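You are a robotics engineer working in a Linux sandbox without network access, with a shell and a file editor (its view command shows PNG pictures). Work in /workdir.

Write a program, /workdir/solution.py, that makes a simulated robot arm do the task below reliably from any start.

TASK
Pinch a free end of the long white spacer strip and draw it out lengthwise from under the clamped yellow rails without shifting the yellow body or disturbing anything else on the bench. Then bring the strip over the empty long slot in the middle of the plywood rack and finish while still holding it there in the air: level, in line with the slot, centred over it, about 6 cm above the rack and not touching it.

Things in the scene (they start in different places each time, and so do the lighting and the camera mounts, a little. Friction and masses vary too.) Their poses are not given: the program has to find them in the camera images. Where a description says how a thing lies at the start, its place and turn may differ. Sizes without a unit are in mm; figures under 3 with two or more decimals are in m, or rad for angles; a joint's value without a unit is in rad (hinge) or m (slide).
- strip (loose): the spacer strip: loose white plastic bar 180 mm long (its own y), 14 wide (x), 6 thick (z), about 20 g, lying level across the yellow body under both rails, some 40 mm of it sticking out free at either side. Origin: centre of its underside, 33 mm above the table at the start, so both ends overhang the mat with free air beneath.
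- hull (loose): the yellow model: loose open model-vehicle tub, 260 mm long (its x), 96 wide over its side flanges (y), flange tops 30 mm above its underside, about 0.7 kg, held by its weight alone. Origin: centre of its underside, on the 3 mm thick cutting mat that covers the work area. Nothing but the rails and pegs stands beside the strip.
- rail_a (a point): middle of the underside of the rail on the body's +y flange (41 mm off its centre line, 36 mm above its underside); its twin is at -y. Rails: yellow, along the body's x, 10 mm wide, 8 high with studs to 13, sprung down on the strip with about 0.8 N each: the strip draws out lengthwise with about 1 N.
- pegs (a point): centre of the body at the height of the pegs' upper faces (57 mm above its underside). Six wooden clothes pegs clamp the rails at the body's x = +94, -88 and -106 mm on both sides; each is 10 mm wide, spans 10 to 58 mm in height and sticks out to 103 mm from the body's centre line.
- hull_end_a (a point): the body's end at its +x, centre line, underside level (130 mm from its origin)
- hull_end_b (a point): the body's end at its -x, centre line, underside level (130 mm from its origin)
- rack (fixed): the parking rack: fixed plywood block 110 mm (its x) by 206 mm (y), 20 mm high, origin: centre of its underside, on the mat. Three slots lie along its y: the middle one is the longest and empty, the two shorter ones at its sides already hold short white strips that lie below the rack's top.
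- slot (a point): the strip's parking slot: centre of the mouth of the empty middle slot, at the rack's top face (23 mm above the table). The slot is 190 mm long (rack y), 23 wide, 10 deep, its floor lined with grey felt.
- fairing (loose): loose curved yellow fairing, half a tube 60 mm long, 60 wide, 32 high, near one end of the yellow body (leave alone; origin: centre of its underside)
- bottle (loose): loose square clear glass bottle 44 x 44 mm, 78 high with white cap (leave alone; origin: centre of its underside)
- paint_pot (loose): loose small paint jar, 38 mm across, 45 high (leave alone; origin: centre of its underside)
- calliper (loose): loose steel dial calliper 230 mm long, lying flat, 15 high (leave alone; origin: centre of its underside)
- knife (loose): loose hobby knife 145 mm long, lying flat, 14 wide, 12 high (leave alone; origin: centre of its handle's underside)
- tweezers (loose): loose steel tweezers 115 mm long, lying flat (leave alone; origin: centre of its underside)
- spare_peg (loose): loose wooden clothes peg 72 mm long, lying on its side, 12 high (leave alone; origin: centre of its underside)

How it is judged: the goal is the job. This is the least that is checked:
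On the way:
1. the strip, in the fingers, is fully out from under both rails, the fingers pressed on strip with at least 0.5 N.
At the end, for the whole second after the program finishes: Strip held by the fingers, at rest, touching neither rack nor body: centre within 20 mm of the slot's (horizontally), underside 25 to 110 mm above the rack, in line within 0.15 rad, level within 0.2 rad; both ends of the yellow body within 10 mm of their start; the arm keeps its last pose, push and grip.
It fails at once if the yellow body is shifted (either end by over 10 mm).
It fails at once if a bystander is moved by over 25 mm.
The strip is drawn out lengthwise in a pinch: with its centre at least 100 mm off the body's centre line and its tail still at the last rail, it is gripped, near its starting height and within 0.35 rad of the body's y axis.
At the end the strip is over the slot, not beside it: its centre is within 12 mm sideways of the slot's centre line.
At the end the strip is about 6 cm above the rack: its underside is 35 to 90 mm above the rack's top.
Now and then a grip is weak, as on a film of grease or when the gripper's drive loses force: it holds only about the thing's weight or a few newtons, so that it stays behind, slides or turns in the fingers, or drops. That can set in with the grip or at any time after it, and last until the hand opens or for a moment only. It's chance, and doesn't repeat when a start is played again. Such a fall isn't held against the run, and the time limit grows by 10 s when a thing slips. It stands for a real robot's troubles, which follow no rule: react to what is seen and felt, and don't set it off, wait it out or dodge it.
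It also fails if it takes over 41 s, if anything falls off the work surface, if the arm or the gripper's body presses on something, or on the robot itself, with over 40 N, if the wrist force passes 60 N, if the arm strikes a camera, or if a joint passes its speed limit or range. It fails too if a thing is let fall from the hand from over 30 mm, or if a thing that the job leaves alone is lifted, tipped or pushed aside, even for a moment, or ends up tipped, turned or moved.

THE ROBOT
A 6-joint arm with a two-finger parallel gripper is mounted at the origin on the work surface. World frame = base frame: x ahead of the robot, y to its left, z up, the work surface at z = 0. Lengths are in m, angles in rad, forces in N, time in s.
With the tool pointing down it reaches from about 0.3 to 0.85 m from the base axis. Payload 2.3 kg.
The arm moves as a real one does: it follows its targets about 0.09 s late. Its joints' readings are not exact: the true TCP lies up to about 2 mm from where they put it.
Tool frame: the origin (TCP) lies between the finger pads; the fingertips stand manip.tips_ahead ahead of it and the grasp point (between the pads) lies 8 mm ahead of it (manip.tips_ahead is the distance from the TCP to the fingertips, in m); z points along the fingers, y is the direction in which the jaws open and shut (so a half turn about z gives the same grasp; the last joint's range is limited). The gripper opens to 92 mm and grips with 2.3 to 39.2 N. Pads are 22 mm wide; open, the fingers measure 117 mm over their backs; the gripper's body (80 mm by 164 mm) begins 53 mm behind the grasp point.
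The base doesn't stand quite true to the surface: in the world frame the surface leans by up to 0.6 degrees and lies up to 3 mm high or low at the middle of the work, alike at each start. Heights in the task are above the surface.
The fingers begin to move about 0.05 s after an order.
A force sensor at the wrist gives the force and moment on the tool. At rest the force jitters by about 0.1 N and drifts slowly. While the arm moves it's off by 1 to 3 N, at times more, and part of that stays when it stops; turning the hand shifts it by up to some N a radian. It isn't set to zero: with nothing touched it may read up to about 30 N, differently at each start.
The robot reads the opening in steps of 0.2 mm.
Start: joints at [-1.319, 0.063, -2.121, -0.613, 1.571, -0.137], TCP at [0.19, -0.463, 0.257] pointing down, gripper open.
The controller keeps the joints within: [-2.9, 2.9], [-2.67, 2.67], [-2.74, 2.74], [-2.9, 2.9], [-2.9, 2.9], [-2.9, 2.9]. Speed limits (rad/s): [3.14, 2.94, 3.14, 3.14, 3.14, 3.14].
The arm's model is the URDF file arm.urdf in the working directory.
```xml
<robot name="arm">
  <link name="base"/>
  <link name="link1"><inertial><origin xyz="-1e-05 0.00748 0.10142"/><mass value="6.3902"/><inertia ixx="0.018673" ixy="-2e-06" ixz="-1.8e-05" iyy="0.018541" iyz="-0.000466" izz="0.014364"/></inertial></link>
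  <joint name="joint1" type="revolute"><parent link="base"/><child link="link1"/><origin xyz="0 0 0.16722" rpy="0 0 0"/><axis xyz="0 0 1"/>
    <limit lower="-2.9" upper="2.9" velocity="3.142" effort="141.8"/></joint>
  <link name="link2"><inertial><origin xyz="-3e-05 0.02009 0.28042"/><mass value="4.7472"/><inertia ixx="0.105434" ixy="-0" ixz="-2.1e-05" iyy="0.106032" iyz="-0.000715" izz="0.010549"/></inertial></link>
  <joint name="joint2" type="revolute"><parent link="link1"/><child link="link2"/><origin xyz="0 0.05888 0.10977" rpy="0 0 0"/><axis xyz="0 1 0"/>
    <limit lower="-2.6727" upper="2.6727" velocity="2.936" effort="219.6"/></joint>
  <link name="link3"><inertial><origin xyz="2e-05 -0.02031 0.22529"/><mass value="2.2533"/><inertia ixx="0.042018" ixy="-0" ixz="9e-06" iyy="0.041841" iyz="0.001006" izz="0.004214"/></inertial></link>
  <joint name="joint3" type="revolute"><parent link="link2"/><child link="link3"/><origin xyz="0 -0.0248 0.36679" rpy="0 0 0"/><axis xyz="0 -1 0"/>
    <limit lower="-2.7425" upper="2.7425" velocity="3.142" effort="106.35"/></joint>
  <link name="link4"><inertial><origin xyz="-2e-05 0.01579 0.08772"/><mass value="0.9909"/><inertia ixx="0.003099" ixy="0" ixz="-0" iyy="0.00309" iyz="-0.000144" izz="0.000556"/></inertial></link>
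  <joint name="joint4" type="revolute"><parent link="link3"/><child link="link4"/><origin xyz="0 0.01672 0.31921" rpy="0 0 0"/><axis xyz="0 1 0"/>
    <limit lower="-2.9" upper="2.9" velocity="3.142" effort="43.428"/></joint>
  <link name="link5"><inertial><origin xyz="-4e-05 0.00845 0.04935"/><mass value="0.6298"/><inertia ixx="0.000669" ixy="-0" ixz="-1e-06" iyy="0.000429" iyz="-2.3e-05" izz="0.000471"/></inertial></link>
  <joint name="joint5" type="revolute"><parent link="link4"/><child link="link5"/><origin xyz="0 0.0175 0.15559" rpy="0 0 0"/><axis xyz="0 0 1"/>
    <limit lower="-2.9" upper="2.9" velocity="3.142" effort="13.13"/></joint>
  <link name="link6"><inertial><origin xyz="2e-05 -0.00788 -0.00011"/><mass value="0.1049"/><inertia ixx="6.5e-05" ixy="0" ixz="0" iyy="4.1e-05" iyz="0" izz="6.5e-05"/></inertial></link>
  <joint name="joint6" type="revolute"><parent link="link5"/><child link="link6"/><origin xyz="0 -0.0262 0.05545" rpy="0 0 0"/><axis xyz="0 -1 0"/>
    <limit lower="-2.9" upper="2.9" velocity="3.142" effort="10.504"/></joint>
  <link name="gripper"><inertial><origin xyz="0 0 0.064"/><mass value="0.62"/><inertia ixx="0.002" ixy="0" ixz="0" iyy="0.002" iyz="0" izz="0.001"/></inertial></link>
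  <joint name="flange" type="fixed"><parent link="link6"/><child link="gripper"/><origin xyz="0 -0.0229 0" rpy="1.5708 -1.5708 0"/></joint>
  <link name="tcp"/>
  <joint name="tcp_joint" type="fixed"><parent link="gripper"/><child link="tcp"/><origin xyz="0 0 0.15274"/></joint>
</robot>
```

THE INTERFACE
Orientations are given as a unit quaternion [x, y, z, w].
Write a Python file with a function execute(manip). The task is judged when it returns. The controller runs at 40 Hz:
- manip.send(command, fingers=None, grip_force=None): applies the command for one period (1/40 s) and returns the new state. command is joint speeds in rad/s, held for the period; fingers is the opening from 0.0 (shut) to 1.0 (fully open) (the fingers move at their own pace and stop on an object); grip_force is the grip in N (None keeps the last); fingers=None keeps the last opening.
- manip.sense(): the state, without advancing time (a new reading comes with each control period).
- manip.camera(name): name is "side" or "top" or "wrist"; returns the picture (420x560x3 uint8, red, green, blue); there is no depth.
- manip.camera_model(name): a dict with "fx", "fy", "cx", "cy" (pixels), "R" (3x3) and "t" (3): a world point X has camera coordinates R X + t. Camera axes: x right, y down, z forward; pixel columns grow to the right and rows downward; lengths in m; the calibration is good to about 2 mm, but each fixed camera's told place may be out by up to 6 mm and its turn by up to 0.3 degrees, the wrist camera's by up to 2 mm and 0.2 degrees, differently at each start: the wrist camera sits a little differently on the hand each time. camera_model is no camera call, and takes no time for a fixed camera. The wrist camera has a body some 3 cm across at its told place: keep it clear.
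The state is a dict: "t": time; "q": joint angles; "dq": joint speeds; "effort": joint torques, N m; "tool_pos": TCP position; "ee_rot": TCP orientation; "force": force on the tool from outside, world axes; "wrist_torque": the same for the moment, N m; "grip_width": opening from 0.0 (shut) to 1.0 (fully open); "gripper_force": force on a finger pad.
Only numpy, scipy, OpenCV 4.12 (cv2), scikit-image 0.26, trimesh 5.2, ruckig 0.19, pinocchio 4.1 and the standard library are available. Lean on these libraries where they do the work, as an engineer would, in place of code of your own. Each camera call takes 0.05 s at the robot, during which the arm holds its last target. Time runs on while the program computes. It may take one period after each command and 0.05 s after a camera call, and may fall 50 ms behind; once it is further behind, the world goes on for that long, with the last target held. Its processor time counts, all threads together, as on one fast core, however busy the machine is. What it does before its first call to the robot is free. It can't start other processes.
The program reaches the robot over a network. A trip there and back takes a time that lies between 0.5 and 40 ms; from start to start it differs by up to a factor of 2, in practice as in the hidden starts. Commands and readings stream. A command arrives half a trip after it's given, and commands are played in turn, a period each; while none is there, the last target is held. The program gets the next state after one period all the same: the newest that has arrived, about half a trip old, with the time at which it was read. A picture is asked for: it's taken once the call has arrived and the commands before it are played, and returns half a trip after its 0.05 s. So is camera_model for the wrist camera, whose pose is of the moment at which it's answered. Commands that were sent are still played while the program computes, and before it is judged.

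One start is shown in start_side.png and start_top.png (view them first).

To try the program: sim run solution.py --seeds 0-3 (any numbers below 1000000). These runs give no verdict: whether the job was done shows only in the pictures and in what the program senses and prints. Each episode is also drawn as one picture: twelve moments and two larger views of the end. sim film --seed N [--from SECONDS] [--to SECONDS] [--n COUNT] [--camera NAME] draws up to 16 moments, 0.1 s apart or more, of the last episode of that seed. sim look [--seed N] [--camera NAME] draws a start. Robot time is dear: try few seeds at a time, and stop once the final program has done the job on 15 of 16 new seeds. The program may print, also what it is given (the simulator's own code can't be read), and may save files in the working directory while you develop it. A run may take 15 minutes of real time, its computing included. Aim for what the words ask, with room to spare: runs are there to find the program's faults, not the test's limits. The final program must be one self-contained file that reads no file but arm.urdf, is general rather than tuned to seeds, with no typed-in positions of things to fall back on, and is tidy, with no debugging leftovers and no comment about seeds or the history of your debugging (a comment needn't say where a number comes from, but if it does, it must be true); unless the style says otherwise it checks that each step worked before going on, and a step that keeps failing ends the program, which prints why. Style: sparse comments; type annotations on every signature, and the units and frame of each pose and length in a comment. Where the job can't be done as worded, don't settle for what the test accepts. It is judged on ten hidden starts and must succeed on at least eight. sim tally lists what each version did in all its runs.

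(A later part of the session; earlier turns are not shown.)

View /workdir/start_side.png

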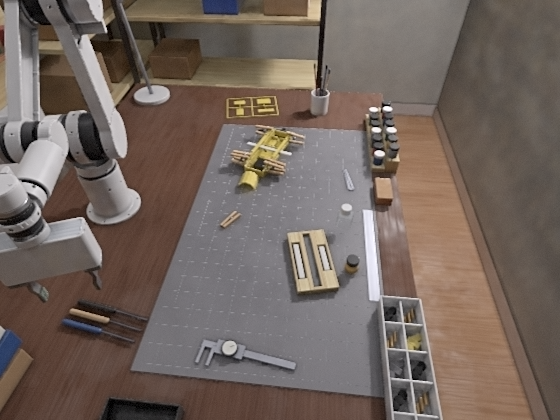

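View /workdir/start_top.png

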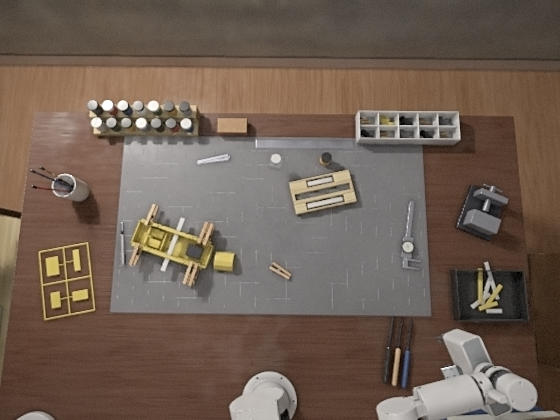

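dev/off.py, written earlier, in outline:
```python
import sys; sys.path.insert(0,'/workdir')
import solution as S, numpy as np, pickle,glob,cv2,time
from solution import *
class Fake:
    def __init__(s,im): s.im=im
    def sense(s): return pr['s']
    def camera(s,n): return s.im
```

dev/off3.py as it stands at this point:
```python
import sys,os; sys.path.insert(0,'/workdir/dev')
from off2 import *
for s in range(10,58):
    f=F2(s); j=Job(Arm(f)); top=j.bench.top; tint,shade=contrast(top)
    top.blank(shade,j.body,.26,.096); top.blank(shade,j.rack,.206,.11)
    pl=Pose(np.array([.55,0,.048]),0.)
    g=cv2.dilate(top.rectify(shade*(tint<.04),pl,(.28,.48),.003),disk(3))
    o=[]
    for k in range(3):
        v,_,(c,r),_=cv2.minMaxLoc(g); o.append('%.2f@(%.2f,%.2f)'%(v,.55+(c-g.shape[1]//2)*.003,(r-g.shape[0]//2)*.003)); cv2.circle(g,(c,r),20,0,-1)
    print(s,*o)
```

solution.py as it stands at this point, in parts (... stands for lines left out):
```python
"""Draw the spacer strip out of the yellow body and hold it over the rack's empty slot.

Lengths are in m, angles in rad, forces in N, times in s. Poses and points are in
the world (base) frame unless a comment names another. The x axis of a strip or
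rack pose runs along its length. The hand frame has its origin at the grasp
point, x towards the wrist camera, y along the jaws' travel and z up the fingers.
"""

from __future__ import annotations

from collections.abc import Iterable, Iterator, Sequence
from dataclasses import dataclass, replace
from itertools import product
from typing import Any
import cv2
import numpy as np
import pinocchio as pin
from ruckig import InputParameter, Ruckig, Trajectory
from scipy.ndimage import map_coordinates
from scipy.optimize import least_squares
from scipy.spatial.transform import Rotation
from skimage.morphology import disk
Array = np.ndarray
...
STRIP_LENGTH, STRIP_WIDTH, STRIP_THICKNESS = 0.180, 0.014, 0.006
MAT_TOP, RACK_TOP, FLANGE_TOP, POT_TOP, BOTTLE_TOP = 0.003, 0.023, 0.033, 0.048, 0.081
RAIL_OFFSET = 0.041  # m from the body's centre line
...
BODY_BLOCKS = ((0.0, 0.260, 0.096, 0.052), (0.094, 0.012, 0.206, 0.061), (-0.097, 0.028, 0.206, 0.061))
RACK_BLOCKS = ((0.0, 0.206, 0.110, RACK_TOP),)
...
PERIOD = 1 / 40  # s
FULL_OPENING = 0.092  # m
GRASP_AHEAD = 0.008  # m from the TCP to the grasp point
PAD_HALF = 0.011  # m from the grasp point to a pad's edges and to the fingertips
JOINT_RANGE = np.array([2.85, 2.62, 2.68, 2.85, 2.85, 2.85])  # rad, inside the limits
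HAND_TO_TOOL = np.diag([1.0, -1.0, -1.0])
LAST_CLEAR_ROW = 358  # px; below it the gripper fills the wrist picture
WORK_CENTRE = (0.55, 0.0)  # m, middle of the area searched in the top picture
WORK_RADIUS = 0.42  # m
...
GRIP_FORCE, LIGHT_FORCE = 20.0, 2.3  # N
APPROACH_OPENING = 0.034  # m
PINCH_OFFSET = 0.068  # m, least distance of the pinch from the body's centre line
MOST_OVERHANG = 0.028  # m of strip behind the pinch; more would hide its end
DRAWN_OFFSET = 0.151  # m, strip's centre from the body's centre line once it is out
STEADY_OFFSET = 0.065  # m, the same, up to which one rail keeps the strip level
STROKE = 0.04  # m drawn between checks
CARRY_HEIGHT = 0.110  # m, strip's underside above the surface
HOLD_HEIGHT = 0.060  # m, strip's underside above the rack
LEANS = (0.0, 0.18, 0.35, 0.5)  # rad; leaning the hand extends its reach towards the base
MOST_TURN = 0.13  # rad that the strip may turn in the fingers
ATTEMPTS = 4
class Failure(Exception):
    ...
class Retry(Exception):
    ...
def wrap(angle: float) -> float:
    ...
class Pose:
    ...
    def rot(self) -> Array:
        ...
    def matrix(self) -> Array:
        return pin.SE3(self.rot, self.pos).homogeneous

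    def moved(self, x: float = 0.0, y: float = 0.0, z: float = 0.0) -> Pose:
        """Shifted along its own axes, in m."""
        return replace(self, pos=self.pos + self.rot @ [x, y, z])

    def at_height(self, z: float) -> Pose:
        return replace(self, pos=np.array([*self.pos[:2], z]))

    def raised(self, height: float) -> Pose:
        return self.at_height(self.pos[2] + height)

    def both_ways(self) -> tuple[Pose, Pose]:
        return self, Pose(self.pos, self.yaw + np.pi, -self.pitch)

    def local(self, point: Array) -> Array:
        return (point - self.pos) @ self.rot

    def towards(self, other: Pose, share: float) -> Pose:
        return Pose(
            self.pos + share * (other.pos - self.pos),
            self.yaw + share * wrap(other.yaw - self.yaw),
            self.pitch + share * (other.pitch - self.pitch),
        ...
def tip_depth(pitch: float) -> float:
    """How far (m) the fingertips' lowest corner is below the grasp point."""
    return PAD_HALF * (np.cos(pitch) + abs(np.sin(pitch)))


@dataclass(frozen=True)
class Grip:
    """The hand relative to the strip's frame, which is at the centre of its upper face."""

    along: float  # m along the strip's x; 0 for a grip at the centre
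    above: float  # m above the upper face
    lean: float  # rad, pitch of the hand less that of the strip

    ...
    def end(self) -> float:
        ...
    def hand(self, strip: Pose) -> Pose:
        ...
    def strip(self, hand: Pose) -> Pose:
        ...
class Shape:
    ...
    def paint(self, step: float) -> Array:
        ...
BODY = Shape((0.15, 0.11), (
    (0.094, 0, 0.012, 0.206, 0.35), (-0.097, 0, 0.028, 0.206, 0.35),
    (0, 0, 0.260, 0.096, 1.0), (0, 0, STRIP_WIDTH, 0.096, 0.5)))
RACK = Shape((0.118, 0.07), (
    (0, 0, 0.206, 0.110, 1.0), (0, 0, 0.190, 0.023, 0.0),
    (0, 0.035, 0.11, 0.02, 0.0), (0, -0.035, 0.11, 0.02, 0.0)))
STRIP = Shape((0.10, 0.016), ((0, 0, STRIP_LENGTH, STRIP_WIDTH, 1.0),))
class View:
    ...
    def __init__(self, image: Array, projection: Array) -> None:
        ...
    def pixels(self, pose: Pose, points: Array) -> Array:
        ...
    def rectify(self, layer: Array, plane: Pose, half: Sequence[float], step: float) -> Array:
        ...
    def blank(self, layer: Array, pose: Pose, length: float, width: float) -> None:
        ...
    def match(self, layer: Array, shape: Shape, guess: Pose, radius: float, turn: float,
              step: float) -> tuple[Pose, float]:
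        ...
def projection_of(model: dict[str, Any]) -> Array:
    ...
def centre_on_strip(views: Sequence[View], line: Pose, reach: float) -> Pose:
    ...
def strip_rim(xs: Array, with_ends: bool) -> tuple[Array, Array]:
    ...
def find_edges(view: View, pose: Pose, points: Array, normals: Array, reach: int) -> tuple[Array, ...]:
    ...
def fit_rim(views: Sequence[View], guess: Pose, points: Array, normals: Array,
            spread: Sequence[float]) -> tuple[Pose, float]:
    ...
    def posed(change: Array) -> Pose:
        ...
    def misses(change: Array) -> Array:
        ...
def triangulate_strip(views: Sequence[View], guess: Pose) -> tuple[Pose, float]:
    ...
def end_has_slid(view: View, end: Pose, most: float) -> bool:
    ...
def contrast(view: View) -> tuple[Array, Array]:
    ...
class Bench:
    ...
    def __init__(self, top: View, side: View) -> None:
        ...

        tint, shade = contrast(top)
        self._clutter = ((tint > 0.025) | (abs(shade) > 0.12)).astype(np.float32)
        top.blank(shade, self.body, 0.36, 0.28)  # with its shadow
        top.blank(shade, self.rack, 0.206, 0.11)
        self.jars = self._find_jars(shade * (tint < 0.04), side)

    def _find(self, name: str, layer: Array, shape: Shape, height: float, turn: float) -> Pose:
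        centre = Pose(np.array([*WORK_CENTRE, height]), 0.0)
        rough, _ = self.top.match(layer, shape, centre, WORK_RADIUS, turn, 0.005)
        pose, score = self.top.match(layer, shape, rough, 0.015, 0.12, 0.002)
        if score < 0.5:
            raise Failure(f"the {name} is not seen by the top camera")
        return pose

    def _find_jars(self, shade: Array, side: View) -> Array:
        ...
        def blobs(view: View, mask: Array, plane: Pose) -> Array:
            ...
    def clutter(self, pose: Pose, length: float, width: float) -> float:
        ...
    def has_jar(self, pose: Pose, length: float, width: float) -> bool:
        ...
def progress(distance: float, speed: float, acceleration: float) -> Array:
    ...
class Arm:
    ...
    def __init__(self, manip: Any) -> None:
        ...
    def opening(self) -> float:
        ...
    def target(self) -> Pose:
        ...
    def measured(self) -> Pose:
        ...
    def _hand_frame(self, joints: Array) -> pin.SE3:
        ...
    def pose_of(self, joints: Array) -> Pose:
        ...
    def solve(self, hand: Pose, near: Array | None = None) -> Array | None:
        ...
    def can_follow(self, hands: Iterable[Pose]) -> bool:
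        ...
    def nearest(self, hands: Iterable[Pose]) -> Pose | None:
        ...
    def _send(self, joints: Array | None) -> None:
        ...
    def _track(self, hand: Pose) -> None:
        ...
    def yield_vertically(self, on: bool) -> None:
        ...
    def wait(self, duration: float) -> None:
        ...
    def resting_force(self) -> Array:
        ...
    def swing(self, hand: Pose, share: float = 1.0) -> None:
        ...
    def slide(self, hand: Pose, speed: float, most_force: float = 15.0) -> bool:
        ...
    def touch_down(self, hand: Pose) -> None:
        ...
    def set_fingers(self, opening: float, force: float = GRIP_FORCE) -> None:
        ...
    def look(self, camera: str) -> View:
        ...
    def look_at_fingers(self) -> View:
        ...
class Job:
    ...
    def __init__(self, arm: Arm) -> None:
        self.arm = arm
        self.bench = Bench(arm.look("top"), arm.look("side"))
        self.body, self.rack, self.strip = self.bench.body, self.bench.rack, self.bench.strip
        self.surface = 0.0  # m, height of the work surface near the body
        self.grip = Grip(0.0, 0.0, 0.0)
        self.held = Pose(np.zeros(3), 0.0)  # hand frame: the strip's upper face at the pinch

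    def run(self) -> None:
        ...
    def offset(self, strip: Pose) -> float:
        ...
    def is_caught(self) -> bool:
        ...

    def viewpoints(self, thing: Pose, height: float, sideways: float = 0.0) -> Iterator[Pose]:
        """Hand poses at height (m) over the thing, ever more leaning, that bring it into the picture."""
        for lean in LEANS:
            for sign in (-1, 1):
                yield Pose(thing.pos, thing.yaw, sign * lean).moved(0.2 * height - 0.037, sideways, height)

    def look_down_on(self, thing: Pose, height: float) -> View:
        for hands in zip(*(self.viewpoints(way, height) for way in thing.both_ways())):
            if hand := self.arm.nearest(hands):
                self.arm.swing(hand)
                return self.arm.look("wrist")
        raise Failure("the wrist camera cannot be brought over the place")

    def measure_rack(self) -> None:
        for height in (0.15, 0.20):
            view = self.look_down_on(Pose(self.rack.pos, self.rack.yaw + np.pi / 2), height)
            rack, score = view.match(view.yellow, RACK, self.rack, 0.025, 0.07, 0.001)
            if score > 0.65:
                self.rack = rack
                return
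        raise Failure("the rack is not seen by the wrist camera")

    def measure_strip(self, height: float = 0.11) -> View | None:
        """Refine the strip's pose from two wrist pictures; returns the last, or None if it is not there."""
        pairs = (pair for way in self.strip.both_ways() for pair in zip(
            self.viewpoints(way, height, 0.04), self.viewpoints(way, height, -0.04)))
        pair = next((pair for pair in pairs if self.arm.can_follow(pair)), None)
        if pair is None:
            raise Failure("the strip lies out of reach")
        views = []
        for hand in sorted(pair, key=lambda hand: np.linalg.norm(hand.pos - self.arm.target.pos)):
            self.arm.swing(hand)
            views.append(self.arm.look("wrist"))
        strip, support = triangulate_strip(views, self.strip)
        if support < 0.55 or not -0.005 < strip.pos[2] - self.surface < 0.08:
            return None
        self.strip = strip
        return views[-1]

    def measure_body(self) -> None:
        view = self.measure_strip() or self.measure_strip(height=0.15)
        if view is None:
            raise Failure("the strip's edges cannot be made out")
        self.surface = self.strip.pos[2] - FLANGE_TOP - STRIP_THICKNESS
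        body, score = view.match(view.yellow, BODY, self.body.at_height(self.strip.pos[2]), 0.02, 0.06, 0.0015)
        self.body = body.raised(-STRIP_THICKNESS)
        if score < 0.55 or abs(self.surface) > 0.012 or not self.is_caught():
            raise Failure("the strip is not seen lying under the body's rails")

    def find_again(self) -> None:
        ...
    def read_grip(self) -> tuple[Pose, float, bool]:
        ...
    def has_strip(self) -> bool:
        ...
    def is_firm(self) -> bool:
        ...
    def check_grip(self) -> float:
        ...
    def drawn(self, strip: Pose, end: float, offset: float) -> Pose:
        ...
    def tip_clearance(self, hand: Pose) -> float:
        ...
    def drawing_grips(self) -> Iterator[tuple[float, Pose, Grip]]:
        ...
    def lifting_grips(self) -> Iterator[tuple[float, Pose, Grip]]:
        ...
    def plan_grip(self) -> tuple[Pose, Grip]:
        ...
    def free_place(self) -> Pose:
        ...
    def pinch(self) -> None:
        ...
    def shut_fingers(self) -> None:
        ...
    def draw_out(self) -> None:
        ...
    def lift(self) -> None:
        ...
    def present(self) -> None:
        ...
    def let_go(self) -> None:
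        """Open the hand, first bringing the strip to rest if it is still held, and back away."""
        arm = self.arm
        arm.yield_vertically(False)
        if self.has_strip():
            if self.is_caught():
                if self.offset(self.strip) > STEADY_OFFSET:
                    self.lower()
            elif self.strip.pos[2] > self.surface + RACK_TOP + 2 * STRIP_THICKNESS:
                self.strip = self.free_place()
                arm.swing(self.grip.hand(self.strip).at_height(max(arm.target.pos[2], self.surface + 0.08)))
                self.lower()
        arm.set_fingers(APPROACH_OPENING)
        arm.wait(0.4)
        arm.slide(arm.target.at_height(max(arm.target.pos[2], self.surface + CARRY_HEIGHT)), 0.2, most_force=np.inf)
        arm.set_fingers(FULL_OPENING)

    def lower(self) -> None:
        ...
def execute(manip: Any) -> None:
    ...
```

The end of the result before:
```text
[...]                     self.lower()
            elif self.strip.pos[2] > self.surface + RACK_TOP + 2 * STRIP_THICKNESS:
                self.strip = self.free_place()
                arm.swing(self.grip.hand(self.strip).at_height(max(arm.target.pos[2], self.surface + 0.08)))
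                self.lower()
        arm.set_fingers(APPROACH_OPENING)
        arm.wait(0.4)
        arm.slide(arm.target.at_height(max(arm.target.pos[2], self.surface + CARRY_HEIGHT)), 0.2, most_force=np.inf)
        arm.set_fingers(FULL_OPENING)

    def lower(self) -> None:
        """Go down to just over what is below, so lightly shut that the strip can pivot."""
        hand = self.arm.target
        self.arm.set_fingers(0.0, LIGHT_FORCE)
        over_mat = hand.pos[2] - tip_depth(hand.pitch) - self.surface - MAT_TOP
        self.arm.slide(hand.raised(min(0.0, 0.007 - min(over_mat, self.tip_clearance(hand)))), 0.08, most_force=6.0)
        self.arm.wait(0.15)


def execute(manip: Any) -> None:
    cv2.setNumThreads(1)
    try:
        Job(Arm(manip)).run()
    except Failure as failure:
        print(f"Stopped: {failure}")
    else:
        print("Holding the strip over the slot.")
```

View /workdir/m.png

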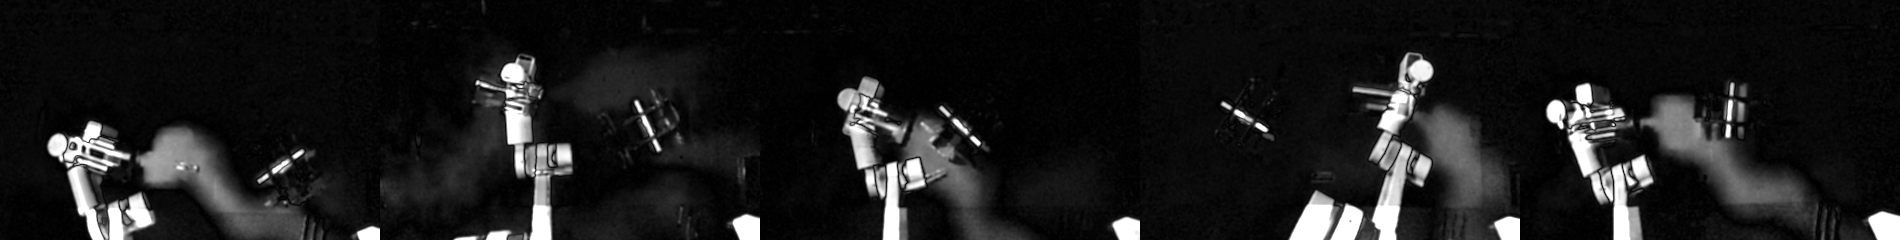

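```bash
cd /workdir; cat > dev/v2.py <<'E'
import sys; sys.path.insert(0,'/workdir/dev')
from off import *
out=[]
for f in sorted(glob.glob('data/run*')):
    p,log=pickle.load(open(f,'rb')); arm=Arm(Fake(None))
    b=Bench(*(View(x[1],projection_of(x[2])) for x in p[:2])); v=View(p[2][1],projection_of(p[2][2]))
    r,sc=v.match(v.yellow,RACK,b.rack,.025,.07,.001); r2,sc2=v.match(v.yellow,RACK,r,.004,.015,.0003)
    print(b.rack,r,sc,r2,sc2,sep='\n  ')
    x=p[-3]; hand=arm.pose_of(x[3]['q']); w=View(x[1],arm._hand_projection@np.linalg.inv(hand.matrix)); print('  hand',r.local(hand.pos),wrap(2*(hand.yaw-r.yaw))/2, arm._hand_frame(x[3]['q']).rotation[2,1])
    col=[]
    for u in (v,w):
        im=u.rectify(u.image,r,(.125,.07),.0006).astype('u1')[...,::-1].copy(); H,W=im.shape[:2]
        for l,wd in((.206,.11),(.19,.023)): cv2.rectangle(im,(int(W//2-l/.0012),int(H//2-wd/.0012)),(int(W//2+l/.0012),int(H//2+wd/.0012)),(0,0,255),1)
        col.append(im)
    out.append(np.vstack(col))
cv2.imwrite('m.png',np.hstack(out))
E
python3 dev/v2.py | sed 's/np.float64//g'
```

View /workdir/m.png

```text
Pose(pos=array([0.4301, 0.2882, 0.023 ]), yaw=(1.2966370614359173), pitch=0.0)
  Pose(pos=array([0.4375, 0.2851, 0.023 ]), yaw=(1.2966370614359173), pitch=0.0)
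  0.8799597024917603
  Pose(pos=array([0.4379, 0.2853, 0.023 ]), yaw=(1.2916370614359174), pitch=0.0)
  0.8701142072677612
  hand [-0.0756 -0.0011  0.0669] -0.0019753078341695485 -0.002697492219615903
Pose(pos=array([0.6305, 0.1721, 0.023 ]), yaw=(1.3213568165555767), pitch=0.0)
  Pose(pos=array([0.6279, 0.1779, 0.023 ]), yaw=(1.3213568165555767), pitch=0.0)
  0.8691591620445251
  Pose(pos=array([0.6277, 0.1773, 0.023 ]), yaw=(1.3163568165555768), pitch=0.0)
  0.8589953780174255
  hand [-0.0691 -0.0011  0.067 ] -0.001339153308006269 -0.002560555965419787
Pose(pos=array([0.5582, 0.2128, 0.023 ]), yaw=(1.2166370614359172), pitch=0.0)
  Pose(pos=array([0.5547, 0.2119, 0.023 ]), yaw=(1.2341370614359173), pitch=0.0)
  0.8730242848396301
  Pose(pos=array([0.5542, 0.2115, 0.023 ]), yaw=(1.2291370614359174), pitch=0.0)
  0.8626275062561035
  hand [ 0.0004 -0.0006  0.0738] 5.077092437755226e-05 -0.003435192235879325
Pose(pos=array([ 0.6197, -0.1783,  0.023 ]), yaw=(1.4660765716752366), pitch=0.0)
  Pose(pos=array([ 0.6219, -0.1765,  0.023 ]), yaw=(1.4660765716752366), pitch=0.0)
  0.8631396293640137
  Pose(pos=array([ 0.6219, -0.1768,  0.023 ]), yaw=(1.4710765716752365), pitch=0.0)
  0.8510444164276123
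  hand [-0.0618 -0.0007  0.0719] 0.0007358116145210758 -0.0032104074180919822
Pose(pos=array([0.5219, 0.2956, 0.023 ]), yaw=(-1.4260765716752368), pitch=0.0)
  Pose(pos=array([0.5274, 0.3065, 0.023 ]), yaw=(-1.4260765716752368), pitch=0.0)
  0.8860585689544678
  Pose(pos=array([0.527 , 0.3068, 0.023 ]), yaw=(-1.4310765716752367), pitch=0.0)
  0.8768633008003235
  hand [0.0754 0.0004 0.0682] -0.000887426632043109 -0.002026286326235372
```

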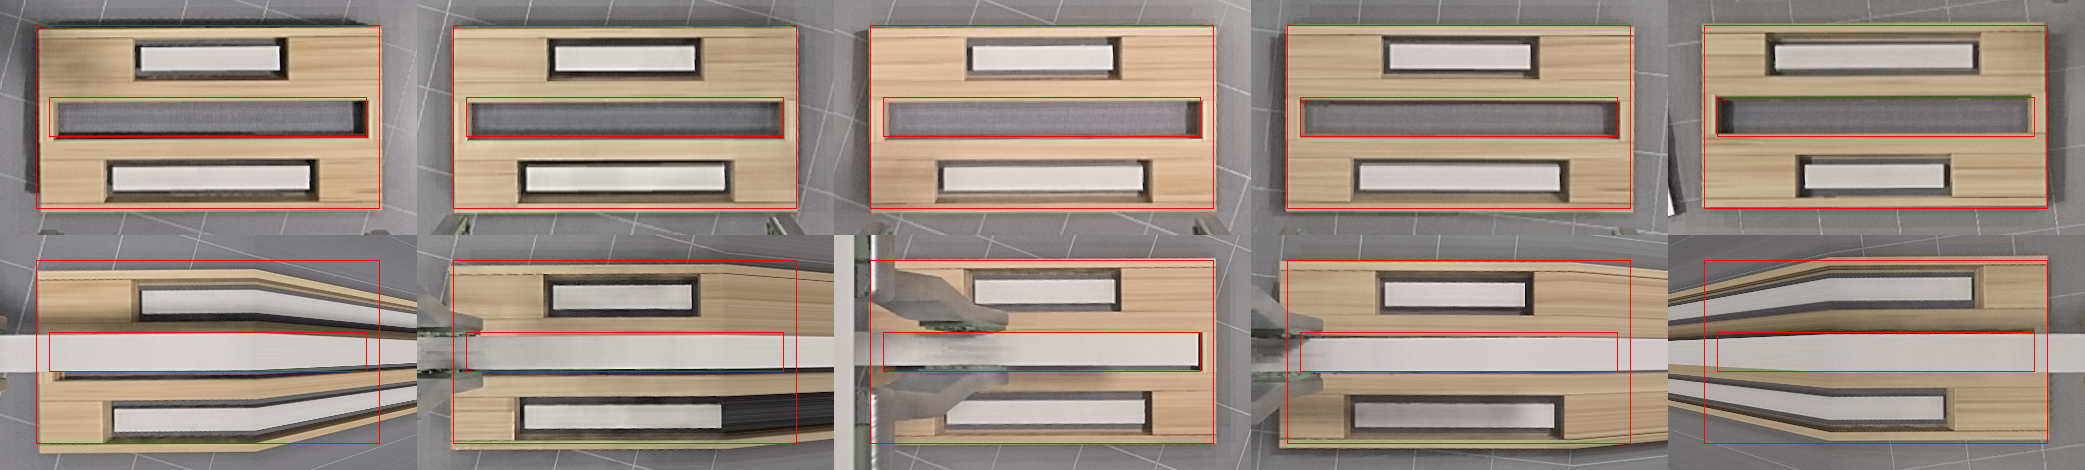

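```bash
cd /workdir; python3 - <<'E'
s=open('solution.py').read()
def rep(a,b):
    global s
    assert s.count(a)==1,(s.count(a),a); s=s.replace(a,b)
rep("self.look_down_on(Pose(self.rack.pos, self.rack.yaw + np.pi / 2), height)","self.look_down_on(self.rack, height)")
rep('''                arm.swing(self.grip.hand(self.strip).at_height(max(arm.target.pos[2], self.surface + 0.08)))
''','''                self.rise_to(0.08)
                arm.swing(self.grip.hand(self.strip).at_height(arm.target.pos[2]))
''')
rep('''        arm.slide(arm.target.at_height(max(arm.target.pos[2], self.surface + CARRY_HEIGHT)), 0.2, most_force=np.inf)
        arm.set_fingers(FULL_OPENING)
''','''        self.rise_to(CARRY_HEIGHT)
        arm.set_fingers(FULL_OPENING)

    def rise_to(self, height: float) -> None:
        """Go straight up, if need be, until the hand is height (m) above the surface."""
        hand = self.arm.target
        self.arm.slide(hand.at_height(max(hand.pos[2], self.surface + height)), 0.2, most_force=np.inf)
''')
rep('''the world (base) frame unless a comment names another. The x axis of a strip or
rack pose runs along its length. The hand frame has its origin at the grasp
point, x towards the wrist camera, y along the jaws' travel and z up the fingers.
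''','''the world (base) frame unless a comment names another. The frames of the strip,
the body and the rack lie at the centre of their upper faces (the body's: its
flange tops), with x along their length. The hand frame lies at the grasp point,
with x towards the wrist camera, y along the jaws' travel and z up the fingers.
''')
rep('''    def at_height(self, z: float) -> Pose:
''','''    def at_height(self, z: float) -> Pose:
        """At that world z, in m."""
''')
rep('''    def raised(self, height: float) -> Pose:
''','''    def raised(self, height: float) -> Pose:
        """Shifted along the world's z, in m."""
''')
rep('''    def local(self, point: Array) -> Array:
''','''    def local(self, point: Array) -> Array:
        """World points (m) in this frame."""
''')
rep('''"""The hand relative to the strip's frame, which is at the centre of its upper face."""''','''"""The hand's pose in the strip's frame."""''')
rep('''    def look_down_on(self, thing: Pose, height: float) -> View:
''','''    def look_down_on(self, thing: Pose, height: float) -> View:
        """A wrist picture with the hand at height (m) over the thing."""
''')
rep('''        """Refine the strip's pose from two wrist pictures; returns the last, or None if it is not there."""''','''        """Refine the strip's pose from two pictures at height (m) over it; returns the last, or None."""''')
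rep('''    def measure_body(self) -> None:
''','''    def measure_body(self) -> None:
        """Refine the poses of the strip and the body, and find the surface's height from them."""
''')
rep('''    def _find(self, name: str, layer: Array, shape: Shape, height: float, turn: float) -> Pose:
''','''    def _find(self, name: str, layer: Array, shape: Shape, height: float, turn: float) -> Pose:
        """The shape's pose at that height (m), anywhere in the work area, within +-turn (rad)."""
''')
rep('''        self.body, self.rack, self.strip = self.bench.body, self.bench.rack, self.bench.strip
''','''        self.body, self.rack, self.strip = self.bench.body, self.bench.rack, self.bench.strip  # world frame
''')
open('solution.py','w').write(s)
import pickle,glob,numpy as np
for f in sorted(glob.glob('data/run*')):
    p,log=pickle.load(open(f,'rb')); o={}
    i=0
    while i<len(log):
        k=i
        while k<len(log) and log[k][0]==log[i][0]: k+=1
        F=np.array([s['force'] for _,s in log[i:k]]); d=np.linalg.norm(F-F[0],axis=1)
        if log[i][0] in('draw_out','lift') : o.setdefault(log[i][0],[]).append((round(np.minimum(d[1:],d[:-1]).max(),1),round(np.minimum(d[1:20],d[:19]).max(),1)))
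        i=k
    print(f,str(o).replace('np.float64',''))
E
sed -n 322,620p solution.py; awk 'length>120' solution.py
```

```text
data/run_0.414_-0.295.pkl {'draw_out': [((2.4), (2.4))], 'lift': [((2.0), (1.3))]}
data/run_0.513_-0.274.pkl {'draw_out': [((2.3), (1.8))], 'lift': [((2.4), (1.1))]}
data/run_0.537_-0.073.pkl {'draw_out': [((2.3), (2.3))], 'lift': [((1.6), (1.1)), ((1.7), (1.3))]}
data/run_0.555_0.262.pkl {'draw_out': [((4.6), (3.4)), ((2.6), (2.6))], 'lift': [((1.8), (1.1))]}
data/run_0.557_-0.126.pkl {'draw_out': [((2.6), (2.2))]}
    rise = patch[:, 2:] - patch[:, :-2]
    sharp = rise[:, 3:-3] - (rise[:, :-6] + rise[:, 6:]) / 2
    low, high = np.percentile(sharp, [25, 75], axis=0)
    strength = np.linalg.norm(np.clip(0, low, high), axis=1)
    xs = step * (np.arange(len(strength)) - len(strength) // 2)
    expected, short = strength[abs(xs) <= 0.006].max(), strength[xs < -0.006].max()
    return short > max(15.0, 2.5 * expected)


def contrast(view: View) -> tuple[Array, Array]:
    """How each pixel of a fixed view departs from the mat: in colour, and in log brightness."""
    colour = cv2.medianBlur(view.image, 3) + 10
    chroma = colour / colour.sum(2, keepdims=True)
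    mat = view.rectify(chroma, Pose(np.array([*WORK_CENTRE, MAT_TOP]), 0.0), (0.2, 0.35), 0.01)
    grey = colour.mean(2).clip(0, 255).astype(np.uint8)
    shade = np.log(grey / cv2.medianBlur(grey, 31)).astype(np.float32)
    return abs(chroma - np.median(mat, axis=(0, 1))).max(2), shade


class Bench:
    """What the fixed cameras show of the bench at the start."""

    def __init__(self, top: View, side: View) -> None:
        self.top = top
        self.body = self._find("yellow body", top.yellow, BODY, FLANGE_TOP, np.pi)
        rest = top.yellow.copy()
        top.blank(rest, self.body, 0.28, 0.12)
        self.rack = self._find("rack", rest, RACK, RACK_TOP, np.pi / 2)
        across = Pose(self.body.raised(STRIP_THICKNESS).pos, self.body.yaw + np.pi / 2)
        line, score = top.match(top.white, STRIP, across, 0.035, 0.15, 0.0015)
        if score < 0.4:
            raise Failure("no strip is seen across the yellow body")
        self.strip = centre_on_strip([top], line.moved(line.local(across.pos)[0]), 0.015)

        tint, shade = contrast(top)
        self._clutter = ((tint > 0.025) | (abs(shade) > 0.12)).astype(np.float32)
        top.blank(shade, self.body, 0.36, 0.28)  # with its shadow
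        top.blank(shade, self.rack, 0.206, 0.11)
        self.jars = self._find_jars(shade * (tint < 0.04), side)

    def _find(self, name: str, layer: Array, shape: Shape, height: float, turn: float) -> Pose:
        """The shape's pose at that height (m), anywhere in the work area, within +-turn (rad)."""
        centre = Pose(np.array([*WORK_CENTRE, height]), 0.0)
        rough, _ = self.top.match(layer, shape, centre, WORK_RADIUS, turn, 0.005)
        pose, score = self.top.match(layer, shape, rough, 0.015, 0.12, 0.002)
        if score < 0.5:
            raise Failure(f"the {name} is not seen by the top camera")
        return pose

    def _find_jars(self, shade: Array, side: View) -> Array:
        """Points (m) on the tall things' caps: the paint pot's black one and the bottle's white one."""
        step, half = 0.003, (WORK_RADIUS, 1.5 * WORK_RADIUS)  # m
        low, high = (Pose(np.array([*WORK_CENTRE, z]), 0.0) for z in (POT_TOP, BOTTLE_TOP))

        def blobs(view: View, mask: Array, plane: Pose) -> Array:
            return cv2.morphologyEx(view.rectify(np.uint8(mask), plane, half, step), cv2.MORPH_OPEN, disk(3))

        black = blobs(self.top, shade < -0.3, low)
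        # A flat white thing, such as a dial, is not at this height in both views.
        white = blobs(self.top, shade > 0.15, high) & cv2.dilate(blobs(side, contrast(side)[1] > 0.15, high), disk(3))
        cells = np.argwhere(black | white) - np.array(black.shape) // 2
        return low.pos + step * np.column_stack([cells[:, ::-1], np.zeros(len(cells))])

    def clutter(self, pose: Pose, length: float, width: float) -> float:
        """Share of a rectangle (m, centred on the pose) that is not bare mat."""
        plane = Pose(pose.at_height(MAT_TOP).pos, pose.yaw)
        return float(self.top.rectify(self._clutter, plane, (length / 2, width / 2), 0.004).mean())

    def has_jar(self, pose: Pose, length: float, width: float) -> bool:
        """Whether something tall stands in a rectangle (m, centred on the pose)."""
        return bool((abs(pose.local(self.jars)[:, :2]) < [length / 2, width / 2]).all(1).any())


# ---------------------------------------------------------------- the arm


def progress(distance: float, speed: float, acceleration: float) -> Array:
    """Share of a smooth rest-to-rest move that is done after each period."""
    distance = max(distance, 1e-4)
    request, path = InputParameter(1), Trajectory(1)
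    request.target_position = [distance]
    request.max_velocity = [speed]
    request.max_acceleration = [acceleration]
    request.max_jerk = [7 * acceleration]
    Ruckig(1).calculate(request, path)
    times = np.linspace(0, path.duration, int(path.duration / PERIOD) + 2)[1:]
    return np.array([path.at_time(t)[0][0] for t in times]) / distance


class Arm:
    """Kinematics, motion and cameras. Poses are those of the hand frame."""

    def __init__(self, manip: Any) -> None:
        self._model = pin.buildModelFromUrdf("arm.urdf")
        self._data = self._model.createData()
        self._tcp = self._model.getFrameId("tcp")
        self._manip = manip
        self.state = manip.sense()
        self.joints = np.array(self.state["q"])  # rad, the controller's target
        hand = self._hand_frame(self.joints).homogeneous
        self._hand_projection = projection_of(manip.camera_model("wrist")) @ hand
        self._unloaded: Array | None = None  # N, force reading while nothing is touched
        self._give = 0.0  # m that the hand has yielded upwards

    @property
    def opening(self) -> float:
        return self.state["grip_width"] * FULL_OPENING  # m

    @property
    def target(self) -> Pose:
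        return self.pose_of(self.joints)

    @property
    def measured(self) -> Pose:
        return self.pose_of(np.array(self.state["q"]))

    def _hand_frame(self, joints: Array) -> pin.SE3:
        pin.framesForwardKinematics(self._model, self._data, joints)
        return self._data.oMf[self._tcp] * pin.SE3(HAND_TO_TOOL, np.array([0, 0, GRASP_AHEAD]))

    def pose_of(self, joints: Array) -> Pose:
        frame = self._hand_frame(joints)
        x, y, z = frame.rotation[:, 0]
        return Pose(frame.translation.copy(), np.arctan2(y, x), np.arcsin(z))

    def solve(self, hand: Pose, near: Array | None = None) -> Array | None:
        """Joints (rad, elbow up) for the pose, or None if it is out of reach."""
        bearing = np.arctan2(hand.pos[1], hand.pos[0])
        joints = np.array([bearing, 0.5, -2.1, -1.03, np.pi / 2, wrap(bearing - hand.yaw)]) if near is None else near
        goal = pin.SE3(hand.rot @ HAND_TO_TOOL, hand.moved(z=GRASP_AHEAD).pos)
        for _ in range(30):
            pin.framesForwardKinematics(self._model, self._data, joints)
            error = pin.log6(self._data.oMf[self._tcp].actInv(goal)).vector
            if np.linalg.norm(error) < 1e-5:
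                joints = np.r_[joints[:5], wrap(joints[5])]
                return joints if (abs(joints) < JOINT_RANGE).all() and joints[2] < -0.5 else None
            jacobian = pin.computeFrameJacobian(self._model, self._data, joints, self._tcp, pin.LOCAL)
            change = np.linalg.lstsq(jacobian, error, rcond=1e-4)[0]
            joints = joints + change * min(1.0, 0.4 / abs(change).max())
        return None

    def can_follow(self, hands: Iterable[Pose]) -> bool:
        """Whether all the poses are in reach without the last joint turning round."""
        path = [self.solve(hand) for hand in hands]
        return all(q is not None for q in path) and np.ptp([q[5] for q in path]) < np.pi

    def nearest(self, hands: Iterable[Pose]) -> Pose | None:
        """The reachable pose that takes the least turning of the joints."""
        solved = [(hand, q) for hand in hands if (q := self.solve(hand)) is not None]
        return min(solved, key=lambda pair: abs(pair[1] - self.joints).max())[0] if solved else None

    def _send(self, joints: Array | None) -> None:
        if joints is None or abs(joints - self.joints).max() > 2.5 * PERIOD:
            raise Failure("a move leads out of the arm's reach")
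        self.state = self._manip.send((joints - self.joints) / PERIOD)
        self.joints = joints

    def _track(self, hand: Pose) -> None:
        if self._unloaded is not None:
            push = self.state["force"][2] - self._unloaded[2]
            rate = 0.0006 * (push - np.clip(push, -1.5, 0.5))  # m/s
            self._give = float(np.clip(self._give + rate * PERIOD, 0.0, 0.003))
        self._send(self.solve(hand.raised(self._give), self.joints))

    def yield_vertically(self, on: bool) -> None:
        """Let straight moves and waits give way upwards, by a few mm, to new forces."""
        self._unloaded = self.resting_force() if on else None
        self._give = 0.0

    def wait(self, duration: float) -> None:
        hand = self.target.raised(-self._give)
        for _ in range(round(duration / PERIOD)):
            if self._unloaded is None:
                self._send(self.joints)
            else:
                self._track(hand)

    def resting_force(self) -> Array:
        readings = []
        for _ in range(4):
            self._send(self.joints)
            readings.append(self.state["force"])
        return np.mean(readings, axis=0)

    def swing(self, hand: Pose, share: float = 1.0) -> None:
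        """Go that share of the way to the pose along a line in joint space."""
        start, goal = self.joints, self.solve(hand)
        if goal is None:
            raise Failure("a pose is out of the arm's reach")
        way = share * (goal - start)
        for done in progress(float((abs(way) * [1, 1, 1, 0.7, 0.7, 0.5]).max()), 1.0, 3.0):
            self._send(start + done * way)

    def slide(self, hand: Pose, speed: float, most_force: float = 15.0) -> bool:
        """Go straight to the pose at speed (m/s); stop and return False on meeting most_force (N)."""
        start, before = self.target.raised(-self._give), np.array(self.state["force"])
        turn = max(abs(wrap(hand.yaw - start.yaw)), abs(hand.pitch - start.pitch))
        over = 0
        for done in progress(max(float(np.linalg.norm(hand.pos - start.pos)), 0.15 * turn), speed, 0.45):
            self._track(start.towards(hand, done))
            over = over + 1 if np.linalg.norm(self.state["force"] - before) > most_force else 0
            if over == 2:
                return False
        return True

    def touch_down(self, hand: Pose) -> None:
        """Creep down to the pose, or to whatever is met first, and stop just clear of it."""
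        self.wait(0.2)
        free = self.resting_force()
        self.slide(hand.raised(-0.002), 0.005, most_force=2.0)
        for rise in (0.0018, 0.001, 0.001):
            self.slide(self.target.raised(rise), 0.02, most_force=np.inf)
            self.wait(0.15)
            if np.linalg.norm(self.resting_force() - free) < 2.0:
                return
        raise Retry("the fingertips stay pressed against something")

    def set_fingers(self, opening: float, force: float = GRIP_FORCE) -> None:
        """Order an opening (m) and a grip (N) without waiting for the fingers."""
        self.state = self._manip.send(np.zeros(6), fingers=opening / FULL_OPENING, grip_force=force)

    def look(self, camera: str) -> View:
        """A picture taken at rest, with the projection from the world frame."""
        if camera == "wrist":
            self.wait(0.3)
        return View(self._manip.camera(camera), projection_of(self._manip.camera_model(camera)))

    def look_at_fingers(self) -> View:
        """A wrist picture with the projection from the hand frame."""
        self.wait(0.1)
        return View(self._manip.camera("wrist"), self._hand_projection)


# ---------------------------------------------------------------- the job


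class Job:
    """The steps of the task, and what is known of the scene between them."""

    def __init__(self, arm: Arm) -> None:
        self.arm = arm
        self.bench = Bench(arm.look("top"), arm.look("side"))
        self.body, self.rack, self.strip = self.bench.body, self.bench.rack, self.bench.strip  # world frame
        self.surface = 0.0  # m, height of the work surface near the body
        self.grip = Grip(0.0, 0.0, 0.0)
        self.held = Pose(np.zeros(3), 0.0)  # hand frame: the strip's upper face at the pinch

    def run(self) -> None:
        self.measure_rack()
        self.strip, self.grip = self.plan_grip()
        self.measure_body()
        for attempt in range(1, ATTEMPTS + 1):
            try:
                self.pinch()
                if self.is_caught():
                    self.draw_out()
                self.lift()
                self.present()
                return
            except Retry as trouble:
                print(f"{self.arm.state['t']:.1f} s: {trouble}")
                laid_down = self.has_strip()
                self.let_go()
                if attempt < ATTEMPTS and not (laid_down and self.measure_strip()):
                    self.find_again()
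        raise Failure(f"no sound grip in {ATTEMPTS} attempts")

    # Measuring

    def offset(self, strip: Pose) -> float:
        """Distance (m) of the pose from the body's centre line."""
        return float(abs(self.body.local(strip.pos)[1]))

    def is_caught(self) -> bool:
        """Whether a part of the strip lies under a rail."""
        line = [self.strip.moved(x).pos for x in np.linspace(-STRIP_LENGTH / 2, STRIP_LENGTH / 2, 61)]
        x, y, z = self.body.local(np.array(line)).T
        under = (abs(x) < 0.075) & (abs(abs(y) - RAIL_OFFSET) < 0.008) & (abs(z - STRIP_THICKNESS) < 0.006)
        return bool(under.any() and abs(np.cos(self.strip.yaw - self.body.yaw)) < 0.4)

    def viewpoints(self, thing: Pose, height: float, sideways: float = 0.0) -> Iterator[Pose]:
        """Hand poses at height (m) over the thing, ever more leaning, that bring it into the picture."""
        for lean in LEANS:
            for sign in (-1, 1):
                yield Pose(thing.pos, thing.yaw, sign * lean).moved(0.2 * height - 0.037, sideways, height)

    def look_down_on(self, thing: Pose, height: float) -> View:
        """A wrist picture with the hand at height (m) over the thing."""
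        for hands in zip(*(self.viewpoints(way, height) for way in thing.both_ways())):
            if hand := self.arm.nearest(hands):
                self.arm.swing(hand)
                return self.arm.look("wrist")
        raise Failure("the wrist camera cannot be brought over the place")

    def measure_rack(self) -> None:
        for height in (0.15, 0.20):
            view = self.look_down_on(self.rack, height)
            rack, score = view.match(view.yellow, RACK, self.rack, 0.025, 0.07, 0.001)
            if score > 0.65:
```

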